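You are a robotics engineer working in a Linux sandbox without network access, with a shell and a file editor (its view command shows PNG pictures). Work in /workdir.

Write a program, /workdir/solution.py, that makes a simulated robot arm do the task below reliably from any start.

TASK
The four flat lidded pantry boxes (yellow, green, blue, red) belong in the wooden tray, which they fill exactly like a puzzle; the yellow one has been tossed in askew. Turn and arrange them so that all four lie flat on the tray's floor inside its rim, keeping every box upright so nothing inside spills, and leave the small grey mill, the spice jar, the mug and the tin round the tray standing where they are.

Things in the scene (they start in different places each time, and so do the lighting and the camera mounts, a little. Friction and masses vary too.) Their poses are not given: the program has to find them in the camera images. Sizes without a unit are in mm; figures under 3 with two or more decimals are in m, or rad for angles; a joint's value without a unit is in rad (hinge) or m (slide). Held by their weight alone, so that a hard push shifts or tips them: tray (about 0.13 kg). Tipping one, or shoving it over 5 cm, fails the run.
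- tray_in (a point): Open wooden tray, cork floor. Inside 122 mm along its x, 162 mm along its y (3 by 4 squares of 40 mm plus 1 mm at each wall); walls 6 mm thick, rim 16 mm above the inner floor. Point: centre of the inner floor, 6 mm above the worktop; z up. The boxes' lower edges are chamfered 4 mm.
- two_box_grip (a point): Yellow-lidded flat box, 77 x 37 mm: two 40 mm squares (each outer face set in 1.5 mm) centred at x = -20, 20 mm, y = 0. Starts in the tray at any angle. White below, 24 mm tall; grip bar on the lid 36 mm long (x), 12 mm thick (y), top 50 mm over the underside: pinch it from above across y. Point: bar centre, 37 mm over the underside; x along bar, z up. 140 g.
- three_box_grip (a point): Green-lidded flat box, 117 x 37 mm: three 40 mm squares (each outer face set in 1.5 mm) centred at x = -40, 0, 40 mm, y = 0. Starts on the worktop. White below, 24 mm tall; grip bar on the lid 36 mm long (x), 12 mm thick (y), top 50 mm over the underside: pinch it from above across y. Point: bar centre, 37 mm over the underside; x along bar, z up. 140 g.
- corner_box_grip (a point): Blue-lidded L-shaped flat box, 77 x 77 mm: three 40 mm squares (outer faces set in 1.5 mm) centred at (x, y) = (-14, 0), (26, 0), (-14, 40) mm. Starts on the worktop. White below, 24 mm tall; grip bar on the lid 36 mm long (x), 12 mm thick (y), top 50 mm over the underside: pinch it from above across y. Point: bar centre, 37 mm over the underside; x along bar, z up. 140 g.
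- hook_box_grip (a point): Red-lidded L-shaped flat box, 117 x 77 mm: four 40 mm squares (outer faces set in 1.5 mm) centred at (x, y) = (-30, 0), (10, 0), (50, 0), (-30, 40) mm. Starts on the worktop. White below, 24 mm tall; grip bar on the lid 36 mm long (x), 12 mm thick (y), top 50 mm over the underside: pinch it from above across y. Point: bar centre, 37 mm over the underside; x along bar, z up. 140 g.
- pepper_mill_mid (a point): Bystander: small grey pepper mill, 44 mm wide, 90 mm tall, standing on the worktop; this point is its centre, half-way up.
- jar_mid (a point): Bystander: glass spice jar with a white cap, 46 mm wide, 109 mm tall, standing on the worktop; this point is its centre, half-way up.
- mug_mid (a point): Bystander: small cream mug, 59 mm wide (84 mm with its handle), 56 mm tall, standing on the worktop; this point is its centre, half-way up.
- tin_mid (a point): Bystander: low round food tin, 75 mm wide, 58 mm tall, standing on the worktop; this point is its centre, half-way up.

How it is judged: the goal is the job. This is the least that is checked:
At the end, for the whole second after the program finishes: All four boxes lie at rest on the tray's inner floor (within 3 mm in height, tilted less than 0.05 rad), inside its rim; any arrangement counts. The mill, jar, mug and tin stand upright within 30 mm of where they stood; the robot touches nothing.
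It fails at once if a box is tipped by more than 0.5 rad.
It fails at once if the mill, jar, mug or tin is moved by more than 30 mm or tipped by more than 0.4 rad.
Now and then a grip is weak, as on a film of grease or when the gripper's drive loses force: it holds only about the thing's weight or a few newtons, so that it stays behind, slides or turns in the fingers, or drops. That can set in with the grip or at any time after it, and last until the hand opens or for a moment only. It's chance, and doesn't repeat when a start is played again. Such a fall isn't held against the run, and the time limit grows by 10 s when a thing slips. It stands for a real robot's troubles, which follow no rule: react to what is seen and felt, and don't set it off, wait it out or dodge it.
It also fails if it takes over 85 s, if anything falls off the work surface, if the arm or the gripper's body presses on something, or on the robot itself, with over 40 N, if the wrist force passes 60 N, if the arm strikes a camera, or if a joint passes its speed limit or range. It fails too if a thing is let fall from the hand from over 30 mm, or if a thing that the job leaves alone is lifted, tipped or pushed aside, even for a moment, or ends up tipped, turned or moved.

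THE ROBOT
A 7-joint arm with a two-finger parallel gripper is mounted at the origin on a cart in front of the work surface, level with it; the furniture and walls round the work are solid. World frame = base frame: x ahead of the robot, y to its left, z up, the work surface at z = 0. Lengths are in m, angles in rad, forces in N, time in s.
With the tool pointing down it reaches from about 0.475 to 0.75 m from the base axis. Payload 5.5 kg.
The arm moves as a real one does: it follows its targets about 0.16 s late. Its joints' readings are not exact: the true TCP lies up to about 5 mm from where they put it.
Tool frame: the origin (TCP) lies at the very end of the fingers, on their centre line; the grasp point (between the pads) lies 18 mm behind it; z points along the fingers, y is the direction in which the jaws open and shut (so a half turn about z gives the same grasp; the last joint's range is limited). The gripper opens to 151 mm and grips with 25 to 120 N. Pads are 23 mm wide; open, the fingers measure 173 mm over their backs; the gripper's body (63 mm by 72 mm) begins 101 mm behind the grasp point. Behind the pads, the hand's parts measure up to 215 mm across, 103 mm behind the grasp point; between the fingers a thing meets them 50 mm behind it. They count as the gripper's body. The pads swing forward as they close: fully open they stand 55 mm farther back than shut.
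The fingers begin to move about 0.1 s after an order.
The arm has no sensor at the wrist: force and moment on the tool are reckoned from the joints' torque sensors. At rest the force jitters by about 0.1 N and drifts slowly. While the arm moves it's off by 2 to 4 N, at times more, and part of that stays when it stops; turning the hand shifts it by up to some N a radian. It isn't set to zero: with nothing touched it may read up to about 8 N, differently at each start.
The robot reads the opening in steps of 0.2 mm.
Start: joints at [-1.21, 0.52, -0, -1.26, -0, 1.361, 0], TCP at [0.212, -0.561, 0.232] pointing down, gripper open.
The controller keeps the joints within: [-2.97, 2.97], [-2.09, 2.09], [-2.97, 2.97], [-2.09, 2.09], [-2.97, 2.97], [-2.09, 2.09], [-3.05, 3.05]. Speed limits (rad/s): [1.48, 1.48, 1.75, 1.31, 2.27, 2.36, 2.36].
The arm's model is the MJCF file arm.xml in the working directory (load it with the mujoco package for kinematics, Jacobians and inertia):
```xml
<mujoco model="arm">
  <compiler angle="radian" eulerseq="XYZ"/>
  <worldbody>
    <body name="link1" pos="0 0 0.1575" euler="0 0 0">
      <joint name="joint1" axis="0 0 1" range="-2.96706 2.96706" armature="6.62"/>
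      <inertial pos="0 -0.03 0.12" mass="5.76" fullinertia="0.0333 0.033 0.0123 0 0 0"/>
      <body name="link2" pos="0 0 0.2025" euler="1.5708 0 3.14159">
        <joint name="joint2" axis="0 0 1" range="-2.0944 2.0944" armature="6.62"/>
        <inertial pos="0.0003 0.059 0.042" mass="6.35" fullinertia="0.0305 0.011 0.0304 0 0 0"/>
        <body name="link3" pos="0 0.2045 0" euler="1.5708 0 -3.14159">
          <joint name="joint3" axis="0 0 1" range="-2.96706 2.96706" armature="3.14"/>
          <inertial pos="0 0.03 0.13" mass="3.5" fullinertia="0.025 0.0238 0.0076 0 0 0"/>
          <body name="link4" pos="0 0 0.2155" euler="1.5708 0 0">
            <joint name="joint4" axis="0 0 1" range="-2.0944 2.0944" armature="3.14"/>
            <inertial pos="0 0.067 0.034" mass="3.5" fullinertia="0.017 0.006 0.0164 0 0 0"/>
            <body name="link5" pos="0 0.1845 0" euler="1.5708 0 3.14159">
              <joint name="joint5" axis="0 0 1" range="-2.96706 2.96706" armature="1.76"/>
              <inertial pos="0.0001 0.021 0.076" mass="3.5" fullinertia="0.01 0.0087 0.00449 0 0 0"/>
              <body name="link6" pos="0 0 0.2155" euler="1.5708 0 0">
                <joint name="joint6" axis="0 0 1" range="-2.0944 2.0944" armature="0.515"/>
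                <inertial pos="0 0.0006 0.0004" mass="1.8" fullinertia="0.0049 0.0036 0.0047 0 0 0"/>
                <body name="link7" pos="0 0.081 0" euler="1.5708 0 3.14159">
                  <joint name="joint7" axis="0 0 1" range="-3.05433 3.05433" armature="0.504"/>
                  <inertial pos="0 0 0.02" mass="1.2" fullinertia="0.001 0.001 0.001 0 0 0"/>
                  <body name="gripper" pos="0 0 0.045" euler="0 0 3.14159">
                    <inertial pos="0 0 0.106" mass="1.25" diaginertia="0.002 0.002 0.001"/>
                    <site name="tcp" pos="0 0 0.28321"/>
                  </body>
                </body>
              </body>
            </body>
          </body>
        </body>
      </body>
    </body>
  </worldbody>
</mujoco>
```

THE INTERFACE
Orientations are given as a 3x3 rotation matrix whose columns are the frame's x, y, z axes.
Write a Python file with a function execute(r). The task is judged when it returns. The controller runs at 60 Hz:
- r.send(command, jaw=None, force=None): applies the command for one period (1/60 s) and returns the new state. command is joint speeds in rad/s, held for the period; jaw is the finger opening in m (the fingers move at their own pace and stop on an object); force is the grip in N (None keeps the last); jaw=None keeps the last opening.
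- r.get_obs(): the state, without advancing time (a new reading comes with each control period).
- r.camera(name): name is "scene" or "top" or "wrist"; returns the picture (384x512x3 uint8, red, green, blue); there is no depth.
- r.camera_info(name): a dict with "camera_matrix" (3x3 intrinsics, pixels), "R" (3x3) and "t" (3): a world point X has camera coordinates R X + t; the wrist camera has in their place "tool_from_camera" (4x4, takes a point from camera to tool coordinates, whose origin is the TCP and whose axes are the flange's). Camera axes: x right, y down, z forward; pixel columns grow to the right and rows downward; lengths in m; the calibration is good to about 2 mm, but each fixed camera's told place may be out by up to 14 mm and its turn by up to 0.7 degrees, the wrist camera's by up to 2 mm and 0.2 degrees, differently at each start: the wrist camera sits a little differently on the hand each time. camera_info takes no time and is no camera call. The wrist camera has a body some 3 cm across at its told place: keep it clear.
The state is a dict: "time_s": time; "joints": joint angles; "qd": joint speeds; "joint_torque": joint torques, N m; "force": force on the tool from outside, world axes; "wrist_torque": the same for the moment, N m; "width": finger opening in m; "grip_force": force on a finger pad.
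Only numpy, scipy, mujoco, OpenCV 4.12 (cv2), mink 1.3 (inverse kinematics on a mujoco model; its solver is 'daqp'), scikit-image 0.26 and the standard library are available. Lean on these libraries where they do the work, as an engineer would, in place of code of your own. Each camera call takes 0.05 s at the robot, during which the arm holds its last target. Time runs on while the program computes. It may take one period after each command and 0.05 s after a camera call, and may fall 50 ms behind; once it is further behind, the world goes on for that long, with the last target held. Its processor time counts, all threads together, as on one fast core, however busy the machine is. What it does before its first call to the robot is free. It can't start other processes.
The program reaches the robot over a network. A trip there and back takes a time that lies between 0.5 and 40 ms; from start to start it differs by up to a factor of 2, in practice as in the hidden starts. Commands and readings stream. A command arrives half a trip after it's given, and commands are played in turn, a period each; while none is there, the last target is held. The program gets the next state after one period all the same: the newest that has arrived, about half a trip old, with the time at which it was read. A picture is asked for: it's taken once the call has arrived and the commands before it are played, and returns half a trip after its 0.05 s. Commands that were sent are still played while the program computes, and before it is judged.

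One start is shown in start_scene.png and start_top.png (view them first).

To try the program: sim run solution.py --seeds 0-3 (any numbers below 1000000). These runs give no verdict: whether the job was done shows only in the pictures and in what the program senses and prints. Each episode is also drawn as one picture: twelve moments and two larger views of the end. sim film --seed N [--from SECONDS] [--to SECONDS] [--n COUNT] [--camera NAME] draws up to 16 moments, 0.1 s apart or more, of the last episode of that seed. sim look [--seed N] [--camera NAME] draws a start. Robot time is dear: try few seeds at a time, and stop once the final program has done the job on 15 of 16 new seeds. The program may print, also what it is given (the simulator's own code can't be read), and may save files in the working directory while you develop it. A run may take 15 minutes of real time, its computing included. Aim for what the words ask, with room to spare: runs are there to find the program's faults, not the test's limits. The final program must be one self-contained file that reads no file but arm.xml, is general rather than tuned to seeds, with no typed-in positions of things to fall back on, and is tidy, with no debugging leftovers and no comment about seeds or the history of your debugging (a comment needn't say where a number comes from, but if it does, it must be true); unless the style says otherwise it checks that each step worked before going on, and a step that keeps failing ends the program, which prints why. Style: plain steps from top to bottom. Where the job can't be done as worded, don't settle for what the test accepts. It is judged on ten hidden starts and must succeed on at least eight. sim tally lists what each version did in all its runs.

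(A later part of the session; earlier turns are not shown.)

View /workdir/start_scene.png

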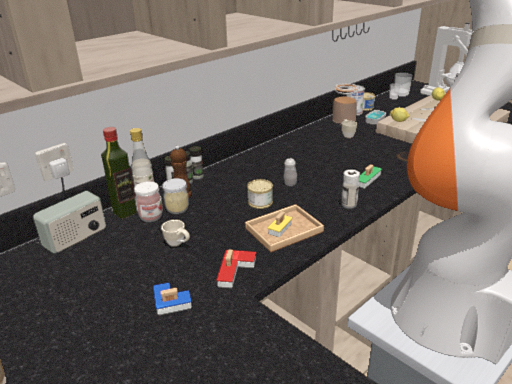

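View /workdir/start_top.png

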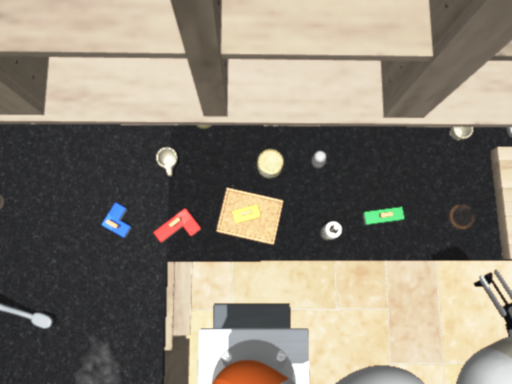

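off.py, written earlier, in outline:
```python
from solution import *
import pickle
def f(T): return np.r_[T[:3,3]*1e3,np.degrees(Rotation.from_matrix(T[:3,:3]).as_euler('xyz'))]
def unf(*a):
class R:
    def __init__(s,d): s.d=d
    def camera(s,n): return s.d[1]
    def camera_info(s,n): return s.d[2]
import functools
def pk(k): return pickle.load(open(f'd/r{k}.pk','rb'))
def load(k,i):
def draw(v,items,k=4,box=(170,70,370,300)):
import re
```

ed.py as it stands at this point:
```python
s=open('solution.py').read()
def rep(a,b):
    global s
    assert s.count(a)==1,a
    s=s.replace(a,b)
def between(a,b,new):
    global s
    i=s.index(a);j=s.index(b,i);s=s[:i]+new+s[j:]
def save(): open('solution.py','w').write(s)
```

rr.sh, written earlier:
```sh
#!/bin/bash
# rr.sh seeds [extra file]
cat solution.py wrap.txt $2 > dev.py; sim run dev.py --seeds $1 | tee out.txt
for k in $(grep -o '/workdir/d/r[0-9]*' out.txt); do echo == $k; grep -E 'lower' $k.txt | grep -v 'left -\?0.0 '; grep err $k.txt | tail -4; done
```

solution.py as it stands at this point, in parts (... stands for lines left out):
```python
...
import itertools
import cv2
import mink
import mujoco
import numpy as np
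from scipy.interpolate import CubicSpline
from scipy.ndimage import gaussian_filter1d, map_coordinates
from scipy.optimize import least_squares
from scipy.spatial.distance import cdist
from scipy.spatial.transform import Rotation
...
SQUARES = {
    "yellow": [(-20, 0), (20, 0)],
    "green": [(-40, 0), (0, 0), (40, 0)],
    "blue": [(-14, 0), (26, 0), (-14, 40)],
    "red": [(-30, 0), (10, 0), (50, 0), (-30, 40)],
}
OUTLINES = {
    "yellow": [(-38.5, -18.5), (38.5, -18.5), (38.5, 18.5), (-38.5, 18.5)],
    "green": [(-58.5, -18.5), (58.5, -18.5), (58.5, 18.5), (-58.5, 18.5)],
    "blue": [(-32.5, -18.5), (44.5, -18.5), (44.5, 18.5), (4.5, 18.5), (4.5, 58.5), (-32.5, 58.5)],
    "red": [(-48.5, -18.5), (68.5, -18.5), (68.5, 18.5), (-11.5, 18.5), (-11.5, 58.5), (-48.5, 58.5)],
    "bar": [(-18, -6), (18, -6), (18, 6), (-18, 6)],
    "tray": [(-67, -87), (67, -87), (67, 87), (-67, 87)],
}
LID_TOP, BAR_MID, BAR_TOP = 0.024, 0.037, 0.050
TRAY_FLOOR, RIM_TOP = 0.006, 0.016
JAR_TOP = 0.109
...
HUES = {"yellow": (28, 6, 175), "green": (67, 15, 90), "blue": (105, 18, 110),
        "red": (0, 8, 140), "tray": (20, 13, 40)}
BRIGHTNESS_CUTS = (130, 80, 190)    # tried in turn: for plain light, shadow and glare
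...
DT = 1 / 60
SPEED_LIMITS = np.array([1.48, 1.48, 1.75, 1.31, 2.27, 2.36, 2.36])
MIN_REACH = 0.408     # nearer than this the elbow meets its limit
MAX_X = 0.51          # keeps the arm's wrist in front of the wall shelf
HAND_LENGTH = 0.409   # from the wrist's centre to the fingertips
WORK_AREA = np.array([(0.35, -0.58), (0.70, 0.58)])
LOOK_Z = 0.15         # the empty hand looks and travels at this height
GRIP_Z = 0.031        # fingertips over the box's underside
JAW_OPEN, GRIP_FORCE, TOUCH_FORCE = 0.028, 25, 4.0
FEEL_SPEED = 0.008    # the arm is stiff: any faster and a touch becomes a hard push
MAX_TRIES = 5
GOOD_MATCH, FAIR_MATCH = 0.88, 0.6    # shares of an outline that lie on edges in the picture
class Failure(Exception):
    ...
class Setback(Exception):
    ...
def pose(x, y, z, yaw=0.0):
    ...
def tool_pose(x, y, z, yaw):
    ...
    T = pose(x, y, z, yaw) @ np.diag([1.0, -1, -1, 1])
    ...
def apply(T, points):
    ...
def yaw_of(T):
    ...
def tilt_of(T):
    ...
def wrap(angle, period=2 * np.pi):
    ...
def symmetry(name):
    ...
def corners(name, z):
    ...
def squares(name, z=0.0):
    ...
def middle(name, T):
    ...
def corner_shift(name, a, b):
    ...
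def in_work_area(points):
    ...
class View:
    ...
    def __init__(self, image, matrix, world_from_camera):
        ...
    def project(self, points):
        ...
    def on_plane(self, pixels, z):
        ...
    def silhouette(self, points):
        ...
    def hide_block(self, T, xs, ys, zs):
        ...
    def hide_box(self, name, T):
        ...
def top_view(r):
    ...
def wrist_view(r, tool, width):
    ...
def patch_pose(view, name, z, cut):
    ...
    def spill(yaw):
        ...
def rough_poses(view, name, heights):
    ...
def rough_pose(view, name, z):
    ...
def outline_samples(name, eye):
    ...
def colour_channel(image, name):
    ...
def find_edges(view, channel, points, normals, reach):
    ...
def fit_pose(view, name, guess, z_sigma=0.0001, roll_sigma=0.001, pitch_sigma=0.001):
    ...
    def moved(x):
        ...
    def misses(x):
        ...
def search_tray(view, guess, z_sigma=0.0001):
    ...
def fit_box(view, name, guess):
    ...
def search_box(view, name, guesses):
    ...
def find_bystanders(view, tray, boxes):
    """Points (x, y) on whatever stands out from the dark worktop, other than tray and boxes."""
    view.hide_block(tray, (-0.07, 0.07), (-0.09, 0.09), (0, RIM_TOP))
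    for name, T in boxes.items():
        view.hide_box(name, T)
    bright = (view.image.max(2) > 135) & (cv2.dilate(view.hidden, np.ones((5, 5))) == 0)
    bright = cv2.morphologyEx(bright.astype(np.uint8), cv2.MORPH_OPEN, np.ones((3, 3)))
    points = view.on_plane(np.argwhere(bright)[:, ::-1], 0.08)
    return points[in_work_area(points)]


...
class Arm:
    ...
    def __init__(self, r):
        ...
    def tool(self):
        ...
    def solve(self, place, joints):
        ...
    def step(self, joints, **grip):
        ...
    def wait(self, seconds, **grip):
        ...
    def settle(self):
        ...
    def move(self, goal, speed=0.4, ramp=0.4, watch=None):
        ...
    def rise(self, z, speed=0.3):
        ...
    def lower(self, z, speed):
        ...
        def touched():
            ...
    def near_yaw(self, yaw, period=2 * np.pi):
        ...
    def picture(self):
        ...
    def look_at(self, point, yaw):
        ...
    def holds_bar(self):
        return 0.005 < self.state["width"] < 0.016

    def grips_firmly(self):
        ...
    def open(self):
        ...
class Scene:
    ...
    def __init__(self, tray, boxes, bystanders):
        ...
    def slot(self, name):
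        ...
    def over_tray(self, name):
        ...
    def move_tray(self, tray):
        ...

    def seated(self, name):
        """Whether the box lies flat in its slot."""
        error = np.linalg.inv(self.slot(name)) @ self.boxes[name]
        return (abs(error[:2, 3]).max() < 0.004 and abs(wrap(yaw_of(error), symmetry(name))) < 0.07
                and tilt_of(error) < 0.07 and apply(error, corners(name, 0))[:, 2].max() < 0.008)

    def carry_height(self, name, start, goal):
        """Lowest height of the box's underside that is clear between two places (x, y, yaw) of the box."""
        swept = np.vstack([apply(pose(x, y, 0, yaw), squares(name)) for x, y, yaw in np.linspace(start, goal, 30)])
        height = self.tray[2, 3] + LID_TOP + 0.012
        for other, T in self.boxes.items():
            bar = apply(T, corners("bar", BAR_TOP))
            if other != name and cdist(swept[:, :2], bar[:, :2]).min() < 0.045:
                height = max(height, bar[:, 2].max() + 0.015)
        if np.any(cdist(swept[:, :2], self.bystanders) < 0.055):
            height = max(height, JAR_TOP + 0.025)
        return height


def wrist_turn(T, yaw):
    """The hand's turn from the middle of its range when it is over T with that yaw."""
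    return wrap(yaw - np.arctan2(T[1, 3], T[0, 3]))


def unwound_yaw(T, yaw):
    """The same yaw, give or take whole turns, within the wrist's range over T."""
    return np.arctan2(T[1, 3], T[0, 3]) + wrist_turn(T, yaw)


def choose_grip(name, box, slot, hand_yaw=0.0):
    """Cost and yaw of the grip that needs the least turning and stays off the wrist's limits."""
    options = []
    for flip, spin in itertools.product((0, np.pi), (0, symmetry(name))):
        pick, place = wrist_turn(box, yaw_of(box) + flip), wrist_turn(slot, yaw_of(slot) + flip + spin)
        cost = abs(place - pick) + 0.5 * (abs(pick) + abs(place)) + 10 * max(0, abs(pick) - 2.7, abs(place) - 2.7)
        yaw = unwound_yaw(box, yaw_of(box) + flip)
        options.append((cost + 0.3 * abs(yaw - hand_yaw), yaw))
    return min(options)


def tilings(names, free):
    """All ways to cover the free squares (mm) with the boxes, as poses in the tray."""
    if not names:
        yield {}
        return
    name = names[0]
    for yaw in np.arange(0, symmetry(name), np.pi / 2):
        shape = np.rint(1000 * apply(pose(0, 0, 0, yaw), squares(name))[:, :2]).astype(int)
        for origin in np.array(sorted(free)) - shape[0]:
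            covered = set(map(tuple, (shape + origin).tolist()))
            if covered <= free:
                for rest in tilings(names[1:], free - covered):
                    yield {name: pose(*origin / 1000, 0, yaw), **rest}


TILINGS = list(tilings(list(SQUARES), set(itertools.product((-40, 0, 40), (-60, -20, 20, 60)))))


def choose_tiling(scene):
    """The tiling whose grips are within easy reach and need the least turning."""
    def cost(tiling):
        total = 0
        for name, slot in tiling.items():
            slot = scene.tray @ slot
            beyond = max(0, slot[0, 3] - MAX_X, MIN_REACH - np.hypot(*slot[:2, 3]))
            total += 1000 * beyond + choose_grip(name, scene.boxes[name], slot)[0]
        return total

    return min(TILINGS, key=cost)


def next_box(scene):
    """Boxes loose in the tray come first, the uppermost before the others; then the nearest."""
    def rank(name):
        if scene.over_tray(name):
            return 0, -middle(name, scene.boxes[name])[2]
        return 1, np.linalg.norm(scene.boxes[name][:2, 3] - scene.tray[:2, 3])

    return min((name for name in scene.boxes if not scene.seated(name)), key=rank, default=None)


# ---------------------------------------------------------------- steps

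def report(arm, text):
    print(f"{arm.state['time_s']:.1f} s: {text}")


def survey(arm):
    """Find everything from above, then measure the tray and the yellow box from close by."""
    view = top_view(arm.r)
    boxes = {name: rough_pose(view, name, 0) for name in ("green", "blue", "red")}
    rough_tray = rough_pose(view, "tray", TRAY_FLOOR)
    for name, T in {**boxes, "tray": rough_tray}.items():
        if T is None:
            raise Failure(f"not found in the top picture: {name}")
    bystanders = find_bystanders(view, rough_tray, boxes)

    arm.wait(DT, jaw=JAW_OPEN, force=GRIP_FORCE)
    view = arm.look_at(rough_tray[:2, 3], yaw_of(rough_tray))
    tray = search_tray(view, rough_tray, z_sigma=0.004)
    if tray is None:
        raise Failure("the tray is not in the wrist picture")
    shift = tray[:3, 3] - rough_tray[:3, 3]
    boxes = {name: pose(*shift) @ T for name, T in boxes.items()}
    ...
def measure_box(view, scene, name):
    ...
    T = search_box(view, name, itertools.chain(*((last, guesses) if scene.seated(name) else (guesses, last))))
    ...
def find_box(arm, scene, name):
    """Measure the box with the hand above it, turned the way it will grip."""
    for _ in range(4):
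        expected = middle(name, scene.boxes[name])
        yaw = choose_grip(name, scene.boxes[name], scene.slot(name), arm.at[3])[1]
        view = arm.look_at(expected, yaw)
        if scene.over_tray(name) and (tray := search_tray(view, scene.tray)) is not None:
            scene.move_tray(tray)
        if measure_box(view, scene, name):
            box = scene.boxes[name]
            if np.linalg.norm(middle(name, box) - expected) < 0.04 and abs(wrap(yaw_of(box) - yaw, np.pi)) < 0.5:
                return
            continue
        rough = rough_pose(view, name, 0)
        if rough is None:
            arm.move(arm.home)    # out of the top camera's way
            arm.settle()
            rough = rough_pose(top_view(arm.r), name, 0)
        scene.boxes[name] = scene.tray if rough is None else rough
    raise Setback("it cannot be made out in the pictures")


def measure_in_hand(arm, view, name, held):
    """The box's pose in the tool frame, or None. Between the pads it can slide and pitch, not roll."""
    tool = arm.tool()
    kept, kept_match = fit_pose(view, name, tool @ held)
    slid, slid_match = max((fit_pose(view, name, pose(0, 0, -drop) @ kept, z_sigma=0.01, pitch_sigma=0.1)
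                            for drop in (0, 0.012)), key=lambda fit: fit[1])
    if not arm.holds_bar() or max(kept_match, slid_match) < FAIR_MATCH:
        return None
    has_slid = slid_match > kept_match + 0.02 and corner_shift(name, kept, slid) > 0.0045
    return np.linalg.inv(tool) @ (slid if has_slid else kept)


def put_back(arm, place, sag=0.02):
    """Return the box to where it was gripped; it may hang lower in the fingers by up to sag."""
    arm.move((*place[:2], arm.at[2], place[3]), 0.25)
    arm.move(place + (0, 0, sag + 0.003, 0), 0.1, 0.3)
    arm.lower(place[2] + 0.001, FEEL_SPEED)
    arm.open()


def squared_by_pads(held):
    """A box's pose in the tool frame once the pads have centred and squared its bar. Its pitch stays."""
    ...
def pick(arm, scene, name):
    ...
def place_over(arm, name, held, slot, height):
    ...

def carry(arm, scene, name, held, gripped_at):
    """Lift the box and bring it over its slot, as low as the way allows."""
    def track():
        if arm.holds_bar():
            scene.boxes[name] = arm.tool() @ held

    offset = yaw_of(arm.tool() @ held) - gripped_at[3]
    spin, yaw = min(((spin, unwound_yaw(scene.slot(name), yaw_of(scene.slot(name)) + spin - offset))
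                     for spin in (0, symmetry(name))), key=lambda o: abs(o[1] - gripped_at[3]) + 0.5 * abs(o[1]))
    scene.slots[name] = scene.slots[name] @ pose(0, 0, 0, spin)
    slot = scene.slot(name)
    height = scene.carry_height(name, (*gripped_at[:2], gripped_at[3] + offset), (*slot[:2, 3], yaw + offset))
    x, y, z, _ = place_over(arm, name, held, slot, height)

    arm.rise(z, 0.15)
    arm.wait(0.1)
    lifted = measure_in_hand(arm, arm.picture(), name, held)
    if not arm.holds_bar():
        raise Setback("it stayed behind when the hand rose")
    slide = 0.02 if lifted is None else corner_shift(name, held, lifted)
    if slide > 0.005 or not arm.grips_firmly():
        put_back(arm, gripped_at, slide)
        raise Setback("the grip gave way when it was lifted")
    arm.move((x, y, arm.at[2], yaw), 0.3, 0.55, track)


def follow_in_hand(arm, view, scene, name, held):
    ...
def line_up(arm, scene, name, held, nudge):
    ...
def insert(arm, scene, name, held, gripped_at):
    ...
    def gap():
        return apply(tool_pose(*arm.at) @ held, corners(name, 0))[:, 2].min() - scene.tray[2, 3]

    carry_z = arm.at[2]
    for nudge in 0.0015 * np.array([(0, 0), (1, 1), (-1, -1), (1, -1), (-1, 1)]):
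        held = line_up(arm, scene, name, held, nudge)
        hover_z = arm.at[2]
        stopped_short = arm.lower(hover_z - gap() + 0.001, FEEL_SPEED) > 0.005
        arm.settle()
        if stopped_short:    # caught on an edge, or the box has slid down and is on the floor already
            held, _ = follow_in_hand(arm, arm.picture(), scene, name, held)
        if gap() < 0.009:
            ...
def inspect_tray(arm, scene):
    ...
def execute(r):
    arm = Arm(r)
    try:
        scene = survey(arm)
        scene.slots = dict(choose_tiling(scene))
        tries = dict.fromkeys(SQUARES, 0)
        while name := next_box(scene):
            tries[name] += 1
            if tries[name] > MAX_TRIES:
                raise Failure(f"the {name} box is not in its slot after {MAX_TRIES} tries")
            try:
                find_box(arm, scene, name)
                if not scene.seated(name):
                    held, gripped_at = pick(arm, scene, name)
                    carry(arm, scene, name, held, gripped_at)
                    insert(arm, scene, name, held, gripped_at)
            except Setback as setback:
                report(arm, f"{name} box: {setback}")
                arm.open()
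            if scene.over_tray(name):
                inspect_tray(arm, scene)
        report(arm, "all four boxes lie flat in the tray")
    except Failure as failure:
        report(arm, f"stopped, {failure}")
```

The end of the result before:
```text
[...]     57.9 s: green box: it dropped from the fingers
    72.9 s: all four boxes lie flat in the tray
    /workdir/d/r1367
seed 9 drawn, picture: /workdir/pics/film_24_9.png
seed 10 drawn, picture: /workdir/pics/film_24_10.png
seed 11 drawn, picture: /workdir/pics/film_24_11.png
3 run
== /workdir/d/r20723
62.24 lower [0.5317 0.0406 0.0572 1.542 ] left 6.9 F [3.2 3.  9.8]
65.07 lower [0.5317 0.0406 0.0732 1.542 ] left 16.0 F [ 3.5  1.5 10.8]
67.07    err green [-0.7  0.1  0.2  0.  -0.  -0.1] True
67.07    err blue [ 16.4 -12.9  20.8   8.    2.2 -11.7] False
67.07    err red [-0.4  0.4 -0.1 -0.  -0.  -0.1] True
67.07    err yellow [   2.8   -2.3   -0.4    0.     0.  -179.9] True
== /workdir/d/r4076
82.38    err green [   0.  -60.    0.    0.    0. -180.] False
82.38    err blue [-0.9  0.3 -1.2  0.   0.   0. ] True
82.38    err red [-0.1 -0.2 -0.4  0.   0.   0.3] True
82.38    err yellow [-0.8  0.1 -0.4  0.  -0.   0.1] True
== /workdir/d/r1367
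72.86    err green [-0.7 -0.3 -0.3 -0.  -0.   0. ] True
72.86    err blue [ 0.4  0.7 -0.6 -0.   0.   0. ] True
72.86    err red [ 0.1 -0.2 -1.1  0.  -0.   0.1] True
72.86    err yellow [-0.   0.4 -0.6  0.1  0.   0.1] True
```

```bash
cd /workdir; awk '$1>38 && $1<77' d/r21336.txt | grep -E 'held|err blue|lower|blue \(\)|0.01, 0.1'; echo; awk '$1>54' d/r20723.txt | grep -E 'held|err blue|lower|blue \(\)|0.01, 0.1' | head -24;  python3 -c "
from off import *
o=[]
for k,t in ((21336,45),(20723,55),(4076,56.5)):
    ix=[i for i,d in enumerate(pk(k)[1]) if d[3] is not None and d[3][0]>t]
    ix=[ix[j] for j in ((0,3,6,7) if k==21336 else (0,2,3,5) if k==20723 else (0,1,2,3))]
    I=[load(k,i).image[...,::-1].copy() for i in ix]
    for i,m in zip(ix,I): cv2.putText(m,str(i),(5,30),0,1,(255,0,255),2)
    o.append(np.hstack(I))
cv2.imwrite('m.png',np.vstack(o))"
```

View /workdir/m.png

```text
38.32    err blue [12.2  2.  64.8 -0.   0.   0.8] False
46.06 lower [0.5199 0.0004 0.0615 1.7142] left 4.7 F [2.8 2.9 9.3]
47.73   fit 21 blue () [517.1  25.2  46.3 -10.5 -31.7 115.6] 0.3
47.73   fit 21 blue (0.01, 0.1) [517.7  22.5  45.   -9.9 -28.5 114.3] 0.4
47.73   fit 21 blue (0.01, 0.1) [518.4  20.1  39.1  -9.7 -26.8 114. ] 0.35
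47.73 held blue None 0.011474999999999999 22
49.84 lower [0.5199 0.0004 0.0697 1.7142] left 8.1 F [ 2.7  3.1 10.9]
51.74    err blue [ 26.8   4.1  17.1  24.6 -26.3  -0.7] False
58.37 lower [ 0.5192 -0.009   0.0558  1.4682] left 0.0 F [2.6 3.6 5.1]
60.02   fit 24 blue () [520.7  10.   43.6  -2.8 -25.   88. ] 0.44
60.02   fit 24 blue (0.01, 0.1) [518.8   3.4  41.1  -1.4 -16.5  84. ] 0.53
60.02   fit 24 blue (0.01, 0.1) [518.7   3.2  40.9  -1.3 -16.3  83.9] 0.53
60.02 held blue None 0.0108 23
61.45 lower [ 0.5192 -0.009   0.0693  1.4682] left 13.5 F [3.2 2.3 8.6]
63.35    err blue [ 18.3  -0.4  13.7  20.2 -21.9  -5.6] False
69.68 lower [ 0.5237 -0.013   0.0545  1.3973] left 0.0 F [4.5 3.8 3.9]
71.35   fit 27 blue () [526.9   3.4  42.   -2.4 -21.4  81.8] 0.73
71.35   fit 27 blue (0.01, 0.1) [525.7  -0.6  39.5  -1.8 -16.2  80. ] 0.75
71.35   fit 27 blue (0.01, 0.1) [525.7  -0.7  39.2  -1.8 -16.   79.9] 0.74
71.35 held blue [ 16.5   0.7 -32.4  -0.4 -21.1   1. ] 0.01035 24
72.18   fit 28 blue () [527.1   3.4  84.9  -2.4 -21.4  81.8] 0.71
72.18   fit 28 blue (0.01, 0.1) [526.   -0.4  82.5  -1.8 -16.5  80.1] 0.75
72.18   fit 28 blue (0.01, 0.1) [525.9  -0.7  82.1  -1.8 -16.1  80. ] 0.75
72.18 held blue [ 12.6   1.2 -34.7   0.2 -16.1  -0.5] 0.01035 24
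74.57 lower [ 0.5237 -0.013   0.0643  1.3973] left 8.8 F [ 8.7 11.4 37.1]
76.85    err blue [ 2.5 -1.6 -0.5 -0.  -0.   0.5] True

55.58    err blue [ 26.8  -1.8  54.5  19.6 -29.5  -9.6] False
62.24 lower [0.5317 0.0406 0.0572 1.542 ] left 6.9 F [3.2 3.  9.8]
63.92   fit 28 blue () [532.5  54.1  36.4  -6.4 -16.9 100. ] 0.44
63.92   fit 28 blue (0.01, 0.1) [531.7  48.9  31.5  -5.8 -10.8  97.7] 0.42
63.92   fit 28 blue (0.01, 0.1) [532.4  46.7  25.5  -5.9  -8.8  98. ] 0.44
63.92 held blue None 0.0108 22
65.07 lower [0.5317 0.0406 0.0732 1.542 ] left 16.0 F [ 3.5  1.5 10.8]
67.07    err blue [ 16.4 -12.9  20.8   8.    2.2 -11.7] False
73.38 lower [0.5288 0.0478 0.0586 1.5403] left 0.0 F [2.8 2.8 5.1]
75.03   fit 31 blue () [531.   47.6  46.1  -2.6   0.4  88.2] 1.0
75.03   fit 31 blue (0.01, 0.1) [531.2  47.   44.5  -2.6   0.7  88.3] 1.0
75.03   fit 31 blue (0.01, 0.1) [531.3  47.   44.4  -2.6   0.7  88.3] 1.0
75.03 held blue [ -0.1  -0.8 -32.3  -0.    0.5  -0. ] 0.01035 25
75.69   fit 32 blue () [531.3  47.7  71.7  -2.6   0.4  88.3] 1.0
75.69   fit 32 blue (0.01, 0.1) [531.5  47.3  70.   -2.6   0.1  88.5] 1.0
75.69   fit 32 blue (0.01, 0.1) [531.5  47.3  69.9  -2.6   0.1  88.5] 1.0
75.69 held blue [ -0.   -0.9 -32.3  -0.    0.5   0. ] 0.01035 25
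76.91   fit 33 blue () [512.9  28.1  74.   -0.3   0.5  99.9] 1.0
76.91   fit 33 blue (0.01, 0.1) [513.1  27.8  72.5  -0.3   0.2 100.1] 1.0
76.91   fit 33 blue (0.01, 0.1) [513.1  27.8  72.4  -0.3   0.1 100.2] 1.0
76.91 held blue [  0.1  -0.9 -32.3  -0.    0.5   0.1] 0.01035 25
77.94   fit 34 blue () [513.   26.7  38.2  -0.3   0.5  99.9] 1.0
77.94   fit 34 blue (0.01, 0.1) [513.3  25.9  36.3  -0.3   1.  100.1] 1.0
77.94   fit 34 blue (0.01, 0.1) [513.3  25.8  36.1  -0.3   1.1 100.1] 1.0
```

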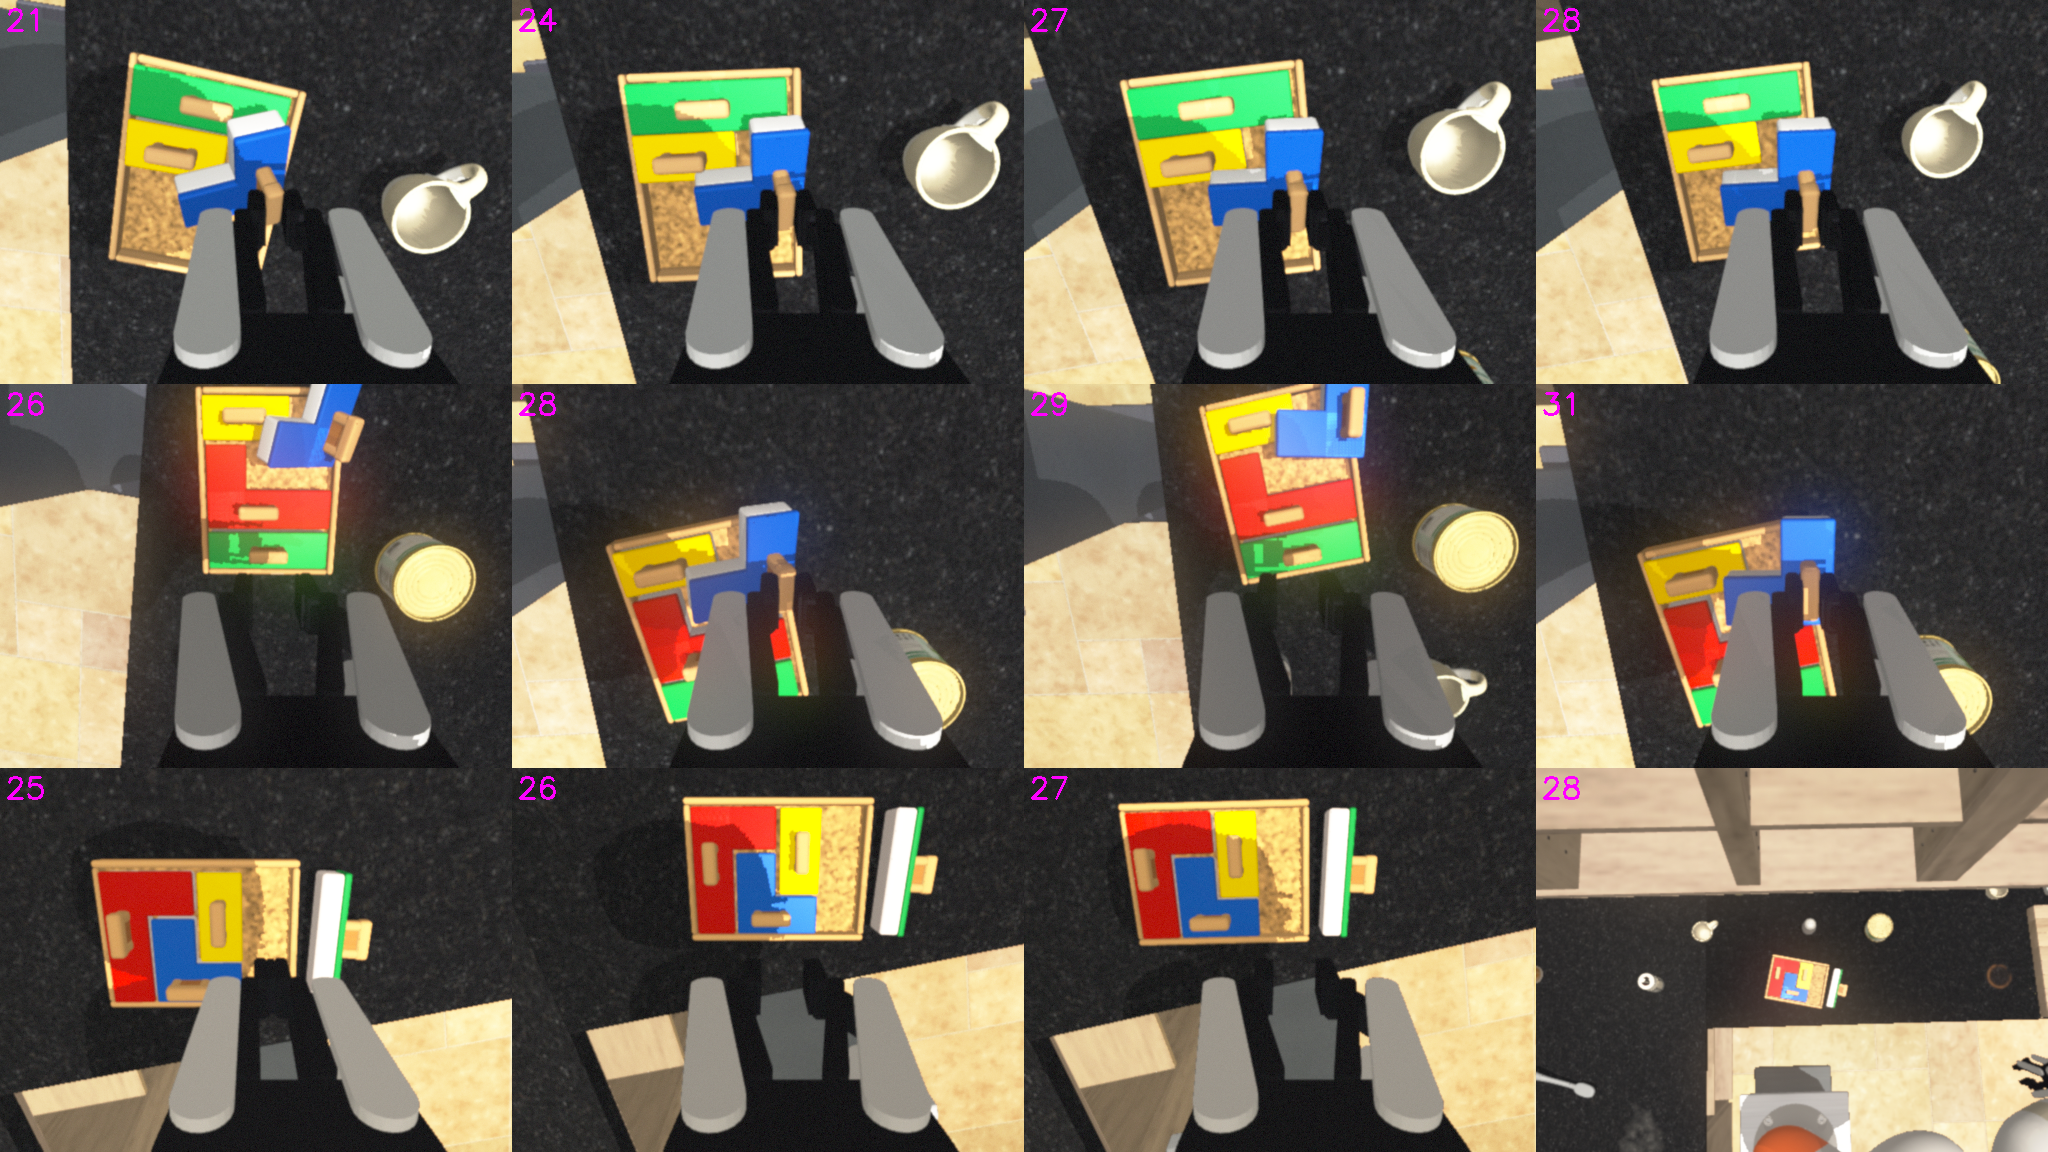

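```bash
cd /workdir; python3 -c "
from off import *
o=[]
for k,i,g in ((21336,21,unf(517.1,25.2,46.3,-10.5,-31.7,115.6)),(21336,24,unf(520.7,10,43.6,-2.8,-25,88)),(21336,27,unf(526.9,3.4,42,-2.4,-21.4,81.8)),(20723,28,unf(532.5,54.1,36.4,-6.4,-16.9,100))):
    v=load(k,i)
    for rs in (.001,.1):
        T,m=max((fit_pose(v,'blue',g@pose(dx,0,dz),.01,rs,.1) for dx in (-.008,0,.008) for dz in (0,-.012)),key=lambda a:a[1]);print(i,rs,f(T),m)
    o.append(draw(v,[('blue',T)],3,(160,90,330,270)))
cv2.imwrite('m.png',np.hstack(o))"
```

View /workdir/m.png

```text
21 0.001 [517.7  22.5  45.1  -9.8 -28.5 114.3] 0.41975308641975306
21 0.1 [503.1  23.7  45.1  17.7 -34.6  97.9] 0.8888888888888888
24 0.001 [518.5   4.7  40.5  -1.  -17.8  83.2] 0.5955056179775281
24 0.1 [516.7  11.6  41.1   6.1 -26.8  84. ] 0.8987341772151899
27 0.001 [525.7  -0.6  39.2  -1.8 -16.2  80. ] 0.75
27 0.1 [524.5   4.5  38.5   3.7 -23.   80.3] 0.8961038961038961
28 0.001 [527.6  49.9  14.9  -2.8 -16.6  87.6] 0.46153846153846156
28 0.1 [518.2  53.7  34.6  18.3 -17.7  87.2] 0.9014084507042254
```

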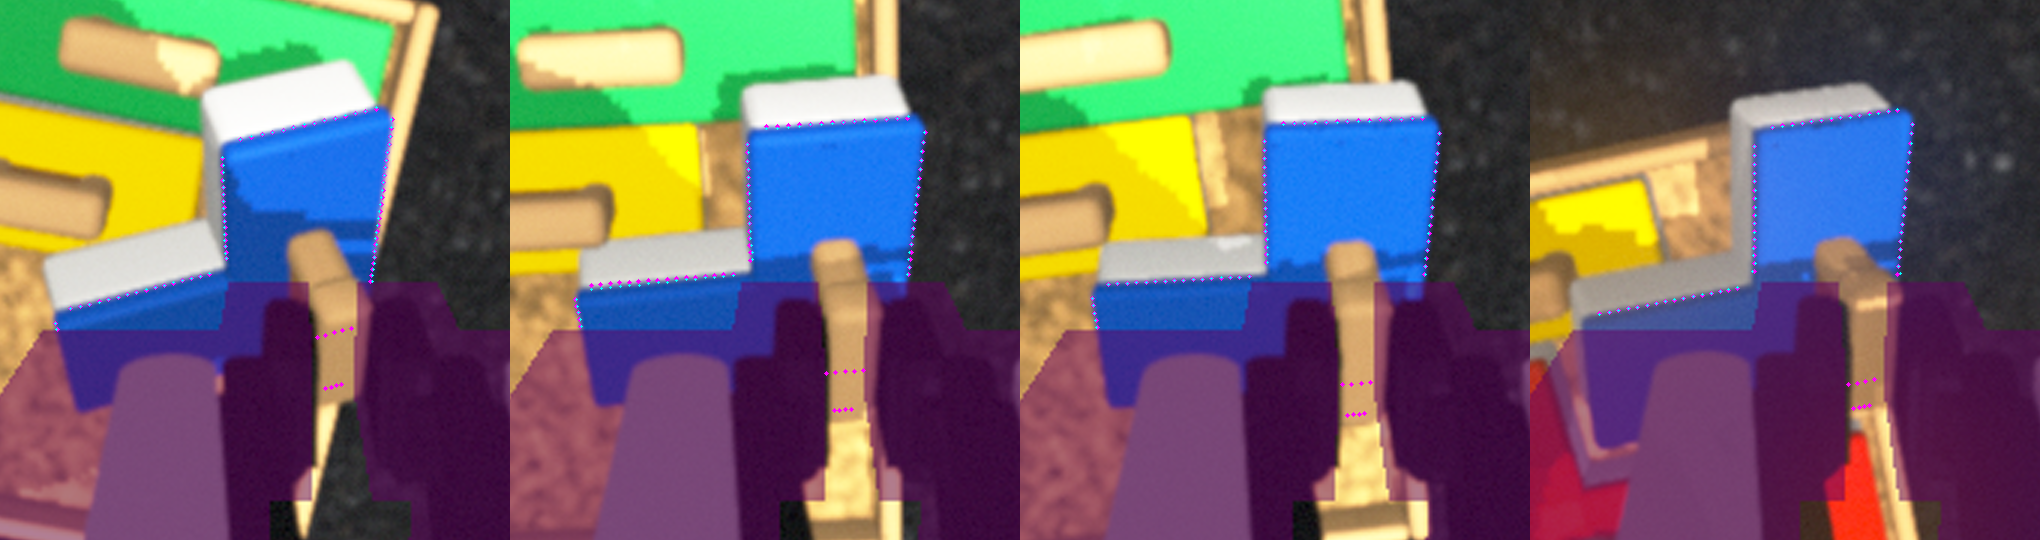

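```bash
cd /workdir; python3 - <<'E'
from ed import *
between("def measure_in_hand","def put_back",'''def measure_in_hand(arm, view, name, held):
    """The box's pose in the tool frame, or None. The simplest explanation of the picture is taken."""
    if not arm.holds_bar():
        return None
    tool = arm.tool()
    box, match = kept, _ = fit_pose(view, name, tool @ held)
    # It may have slid or pitched between the pads; if it was picked up askew, it may even be rolled.
    for roll_sigma, lead in ((0.001, 0.02), (0.1, 0.13)):
        for drop in (0, 0.012):
            if match + lead < 1:
                T, new_match = fit_pose(view, name, pose(0, 0, -drop) @ kept, 0.01, roll_sigma, 0.1)
                if new_match > match + lead and corner_shift(name, kept, T) > 0.0045:
                    box, match = T, new_match
    return np.linalg.inv(tool) @ box if match > FAIR_MATCH else None


''')
rep("    box, match = kept, _ = fit_pose(view, name, tool @ held)\n","    kept, match = fit_pose(view, name, tool @ held)\n    box = kept\n")
rep('return 0.005 < self.state["width"] < 0.016','return 0.005 < self.state["width"] < 0.022')
rep("    if slide > 0.005 or not arm.grips_firmly():","    if tilt_of(held) < 0.1 and (slide > 0.005 or not arm.grips_firmly()):")
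rep("        if gap() < 0.009:","        if gap() < 0.009 + 0.025 * tilt_of(held):    # a tilted box is wider and drops in as it levels")
between("    def carry_height","def wrist_turn",'''    def carry_height(self, name, start, goal):
        """Lowest clear height of the box's underside on the way between two of its places (x, y, yaw)."""
        way = np.array([pose(x, y, 0, yaw) for x, y, yaw in np.linspace(start, goal, 30)])

        def in_the_way(points, margin):
            local = (points[:, :2] - way[:, None, :2, 3]) @ way[:, :2, :2]
            return np.any(cdist(local.reshape(-1, 2), squares(name)[:, :2], "chebyshev") < 0.0185 + margin)

        height = self.tray[2, 3] + LID_TOP + 0.01
        for other, T in self.boxes.items():
            bar = apply(T, corners("bar", BAR_TOP))
            if other != name and in_the_way(bar, 0.01 if self.over_tray(other) else 0.025):
                height = max(height, bar[:, 2].max() + 0.012)
        if in_the_way(self.bystanders, 0.03):
            height = max(height, JAR_TOP + 0.025)
        return height


''')
rep("np.argwhere(bright)[:, ::-1]","np.argwhere(bright)[::4, ::-1]")
between("def choose_grip","def tilings",'''def plan_turn(name, slot, box_yaw, hand_yaw):
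    """Cost and angle of the best turn that takes a box, gripped with that yaw of the hand, into its slot."""
    options = []
    for spin in (0, symmetry(name)):
        yaw = unwound_yaw(slot, hand_yaw + yaw_of(slot) + spin - box_yaw)
        options.append((abs(yaw - hand_yaw) + wrist_cost(slot, yaw), yaw - hand_yaw))
    return min(options)


def plan_grip(name, box, slot, hand_yaw):
    """Cost, yaw of the hand and following turn for the better of the two ways to grip the bar."""
    options = []
    for flip in (0, np.pi):
        yaw = unwound_yaw(box, yaw_of(box) + flip)
        cost, turn = plan_turn(name, slot, yaw_of(box), yaw)
        options.append((cost + wrist_cost(box, yaw) + 0.3 * abs(yaw - hand_yaw), yaw, turn))
    return min(options)


''')
rep("def unwound_yaw",'''def wrist_cost(T, yaw):
    turn = abs(wrist_turn(T, yaw))
    return 0.5 * turn + 10 * max(0, turn - 2.7)


def unwound_yaw''')
rep("choose_grip(name, scene.boxes[name], scene.slot","plan_grip(name, scene.boxes[name], scene.slot")
between("def choose_tiling","# ---------------------------------------------------------------- steps",'''def next_box(scene):
    """Boxes loose in the tray come first, the uppermost before the others; then the nearest."""
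    def rank(name):
        if scene.over_tray(name):
            return 0, -middle(name, scene.boxes[name])[2]
        return 1, np.linalg.norm(scene.boxes[name][:2, 3] - scene.tray[:2, 3])

    return min((name for name in scene.boxes if not scene.seated(name)), key=rank, default=None)


def choose_tiling(scene):
    """The tiling within easy reach that needs little turning and low carrying, so that a slip does no harm."""
    def cost(tiling):
        trial = Scene(scene.tray, dict(scene.boxes), scene.bystanders)
        trial.slots, total = tiling, 0
        while name := next_box(trial):
            box, slot = trial.boxes[name], trial.slot(name)
            turning, _, turn = plan_grip(name, box, slot, 0)
            height = trial.carry_height(name, (*box[:2, 3], yaw_of(box)), (*slot[:2, 3], yaw_of(box) + turn))
            beyond = max(0, (slot[0, 3] - MAX_X) / 3, MIN_REACH - np.hypot(*slot[:2, 3]))
            total += turning + 100 * height + 1000 * beyond
            trial.boxes[name] = slot
        return total

    return dict(min(TILINGS, key=cost))


''')
rep("dict(choose_tiling(scene))","choose_tiling(scene)")
between("    offset = yaw_of(arm.tool()","    x, y, z, _ = place_over",'''    box = arm.tool() @ held
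    _, turn = plan_turn(name, scene.slot(name), yaw_of(box), arm.at[3])
    if abs(wrap(yaw_of(box) + turn - yaw_of(scene.slot(name)))) > np.pi / 2:
        scene.slots[name] = scene.slots[name] @ pose(0, 0, 0, np.pi)    # a straight box fits either way round
    slot = scene.slot(name)
    height = scene.carry_height(name, (*box[:2, 3], yaw_of(box)), (*slot[:2, 3], yaw_of(box) + turn))
''')
rep("arm.at[2], yaw), 0.3, 0.55","arm.at[2], arm.at[3] + turn), 0.3, 0.55")
rep('raise Setback("it cannot be made out in the pictures")','raise Failure(f"the {name} box is not to be seen standing upright")')
save()
E
./rr.sh 9 inj.txt;  sed -i 's/_WHICH=(3,)/_WHICH=(2,)/' inj.txt; ./rr.sh 6 inj.txt; ./rr.sh 12-13 inj.txt
```

```text
seed 9: ran (85.33 s, 3.18 s of it while the program computed)
  peaks (forces smoothed over 0.04 s; joint_speed as a share of its limit): {'wrist_N': 17.64, 'joint_speed': 0.74}
  printed:
    20.1 s: red box: it stayed behind when the hand rose
    inject blue 0.06 59.0
    64.2 s: blue box: caught 33 mm above the floor
    67.7 s: blue box: caught 35 mm above the floor
    72.7 s: blue box: caught 32 mm above the floor
    77.1 s: blue box: caught 32 mm above the floor
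    82.3 s: blue box: caught 34 mm above the floor
    84.0 s: stopped, dev cap
    /workdir/d/r20723
seed 9 drawn, picture: /workdir/pics/film_25_9.png
1 run
== /workdir/d/r20723
63.84 lower [0.5118 0.0275 0.0737 1.7427] left 32.4 F [ 3.5  3.9 11.8]
67.33 lower [0.5101 0.0289 0.0747 1.7434] left 33.7 F [3.3 2.8 8.4]
72.32 lower [0.5134 0.0247 0.0729 1.7455] left 31.5 F [4.  3.2 9.4]
76.81 lower [0.5115 0.0303 0.0724 1.7539] left 31.2 F [ 3.8  2.9 11.8]
81.97 lower [0.5079 0.0263 0.0743 1.7667] left 33.3 F [4.6 3.  7.4]
35.20    err yellow [ 0.5 -0.2 -0.1  0.   0.  -0.3] True
52.23    err green [-0.6  0.  -0.2 -0.  -0.   0. ] True
52.23    err red [ 0.  -0.3 -0.   0.  -0.   0.2] True
52.23    err yellow [ 0.5 -0.1 -0.2  0.   0.  -0.2] True
seed 6: ran (52.98 s, 1.0 s of it while the program computed)
  peaks (forces smoothed over 0.04 s; joint_speed as a share of its limit): {'wrist_N': 18.22, 'joint_speed': 0.73}
  printed:
    inject blue 0.043 34.6
    35.5 s: blue box: it dropped from the fingers
    51.5 s: all four boxes lie flat in the tray
    /workdir/d/r21336
seed 6 drawn, picture: /workdir/pics/film_26_6.png
1 run
== /workdir/d/r21336
51.47    err green [ 0.2 -0.2 -0.8 -0.  -0.   0.1] True
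51.47    err blue [ 1.4  3.  -1.1 -0.   0.  -0.4] True
51.47    err red [ 0.1 -0.1 -0.2  0.   0.  -0.1] True
51.47    err yellow [ 0.2  0.7 -0.1  0.  -0.  -0. ] True
seed 12: ran (72.72 s, 1.54 s of it while the program computed)
  peaks (forces smoothed over 0.04 s; joint_speed as a share of its limit): {'wrist_N': 20.48, 'joint_speed': 0.74}
  printed:
    20.6 s: green box: the grip is weak, gripping again
    inject blue 0.041 37.2
    37.9 s: blue box: it dropped from the fingers
    71.2 s: all four boxes lie flat in the tray
    /workdir/d/r6231
seed 13: ran (69.96 s, 1.49 s of it while the program computed)
  peaks (forces smoothed over 0.04 s; joint_speed as a share of its limit): {'wrist_N': 18.1, 'joint_speed': 0.74}
  printed:
    inject green 0.028 35.9
    36.5 s: green box: it dropped from the fingers
    68.5 s: all four boxes lie flat in the tray
    /workdir/d/r31157
seed 12 drawn, picture: /workdir/pics/film_28_12.png
seed 13 drawn, picture: /workdir/pics/film_28_13.png
2 run
== /workdir/d/r6231
71.19    err green [ 0.5 -0.3 -0.8  0.   0.   0.1] True
71.19    err blue [ 1.5 -0.4 -0.7 -0.  -0.  -0. ] True
71.19    err red [ 1.4 -0.2 -0.3 -0.   0.  -0.3] True
71.19    err yellow [ 0.7  0.  -0.3 -0.   0.  -0.4] True
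== /workdir/d/r31157
68.45    err green [-0.1 -0.1 -0.2 -0.  -0.  -0. ] True
68.45    err blue [ 1.2 -0.8 -0.6  0.  -0.  -1.1] True
68.45    err red [ 0.6 -0.1 -0.4  0.   0.  -0.1] True
68.45    err yellow [ 2.2 -0.1 -0.4  0.  -0.   0.1] True
```

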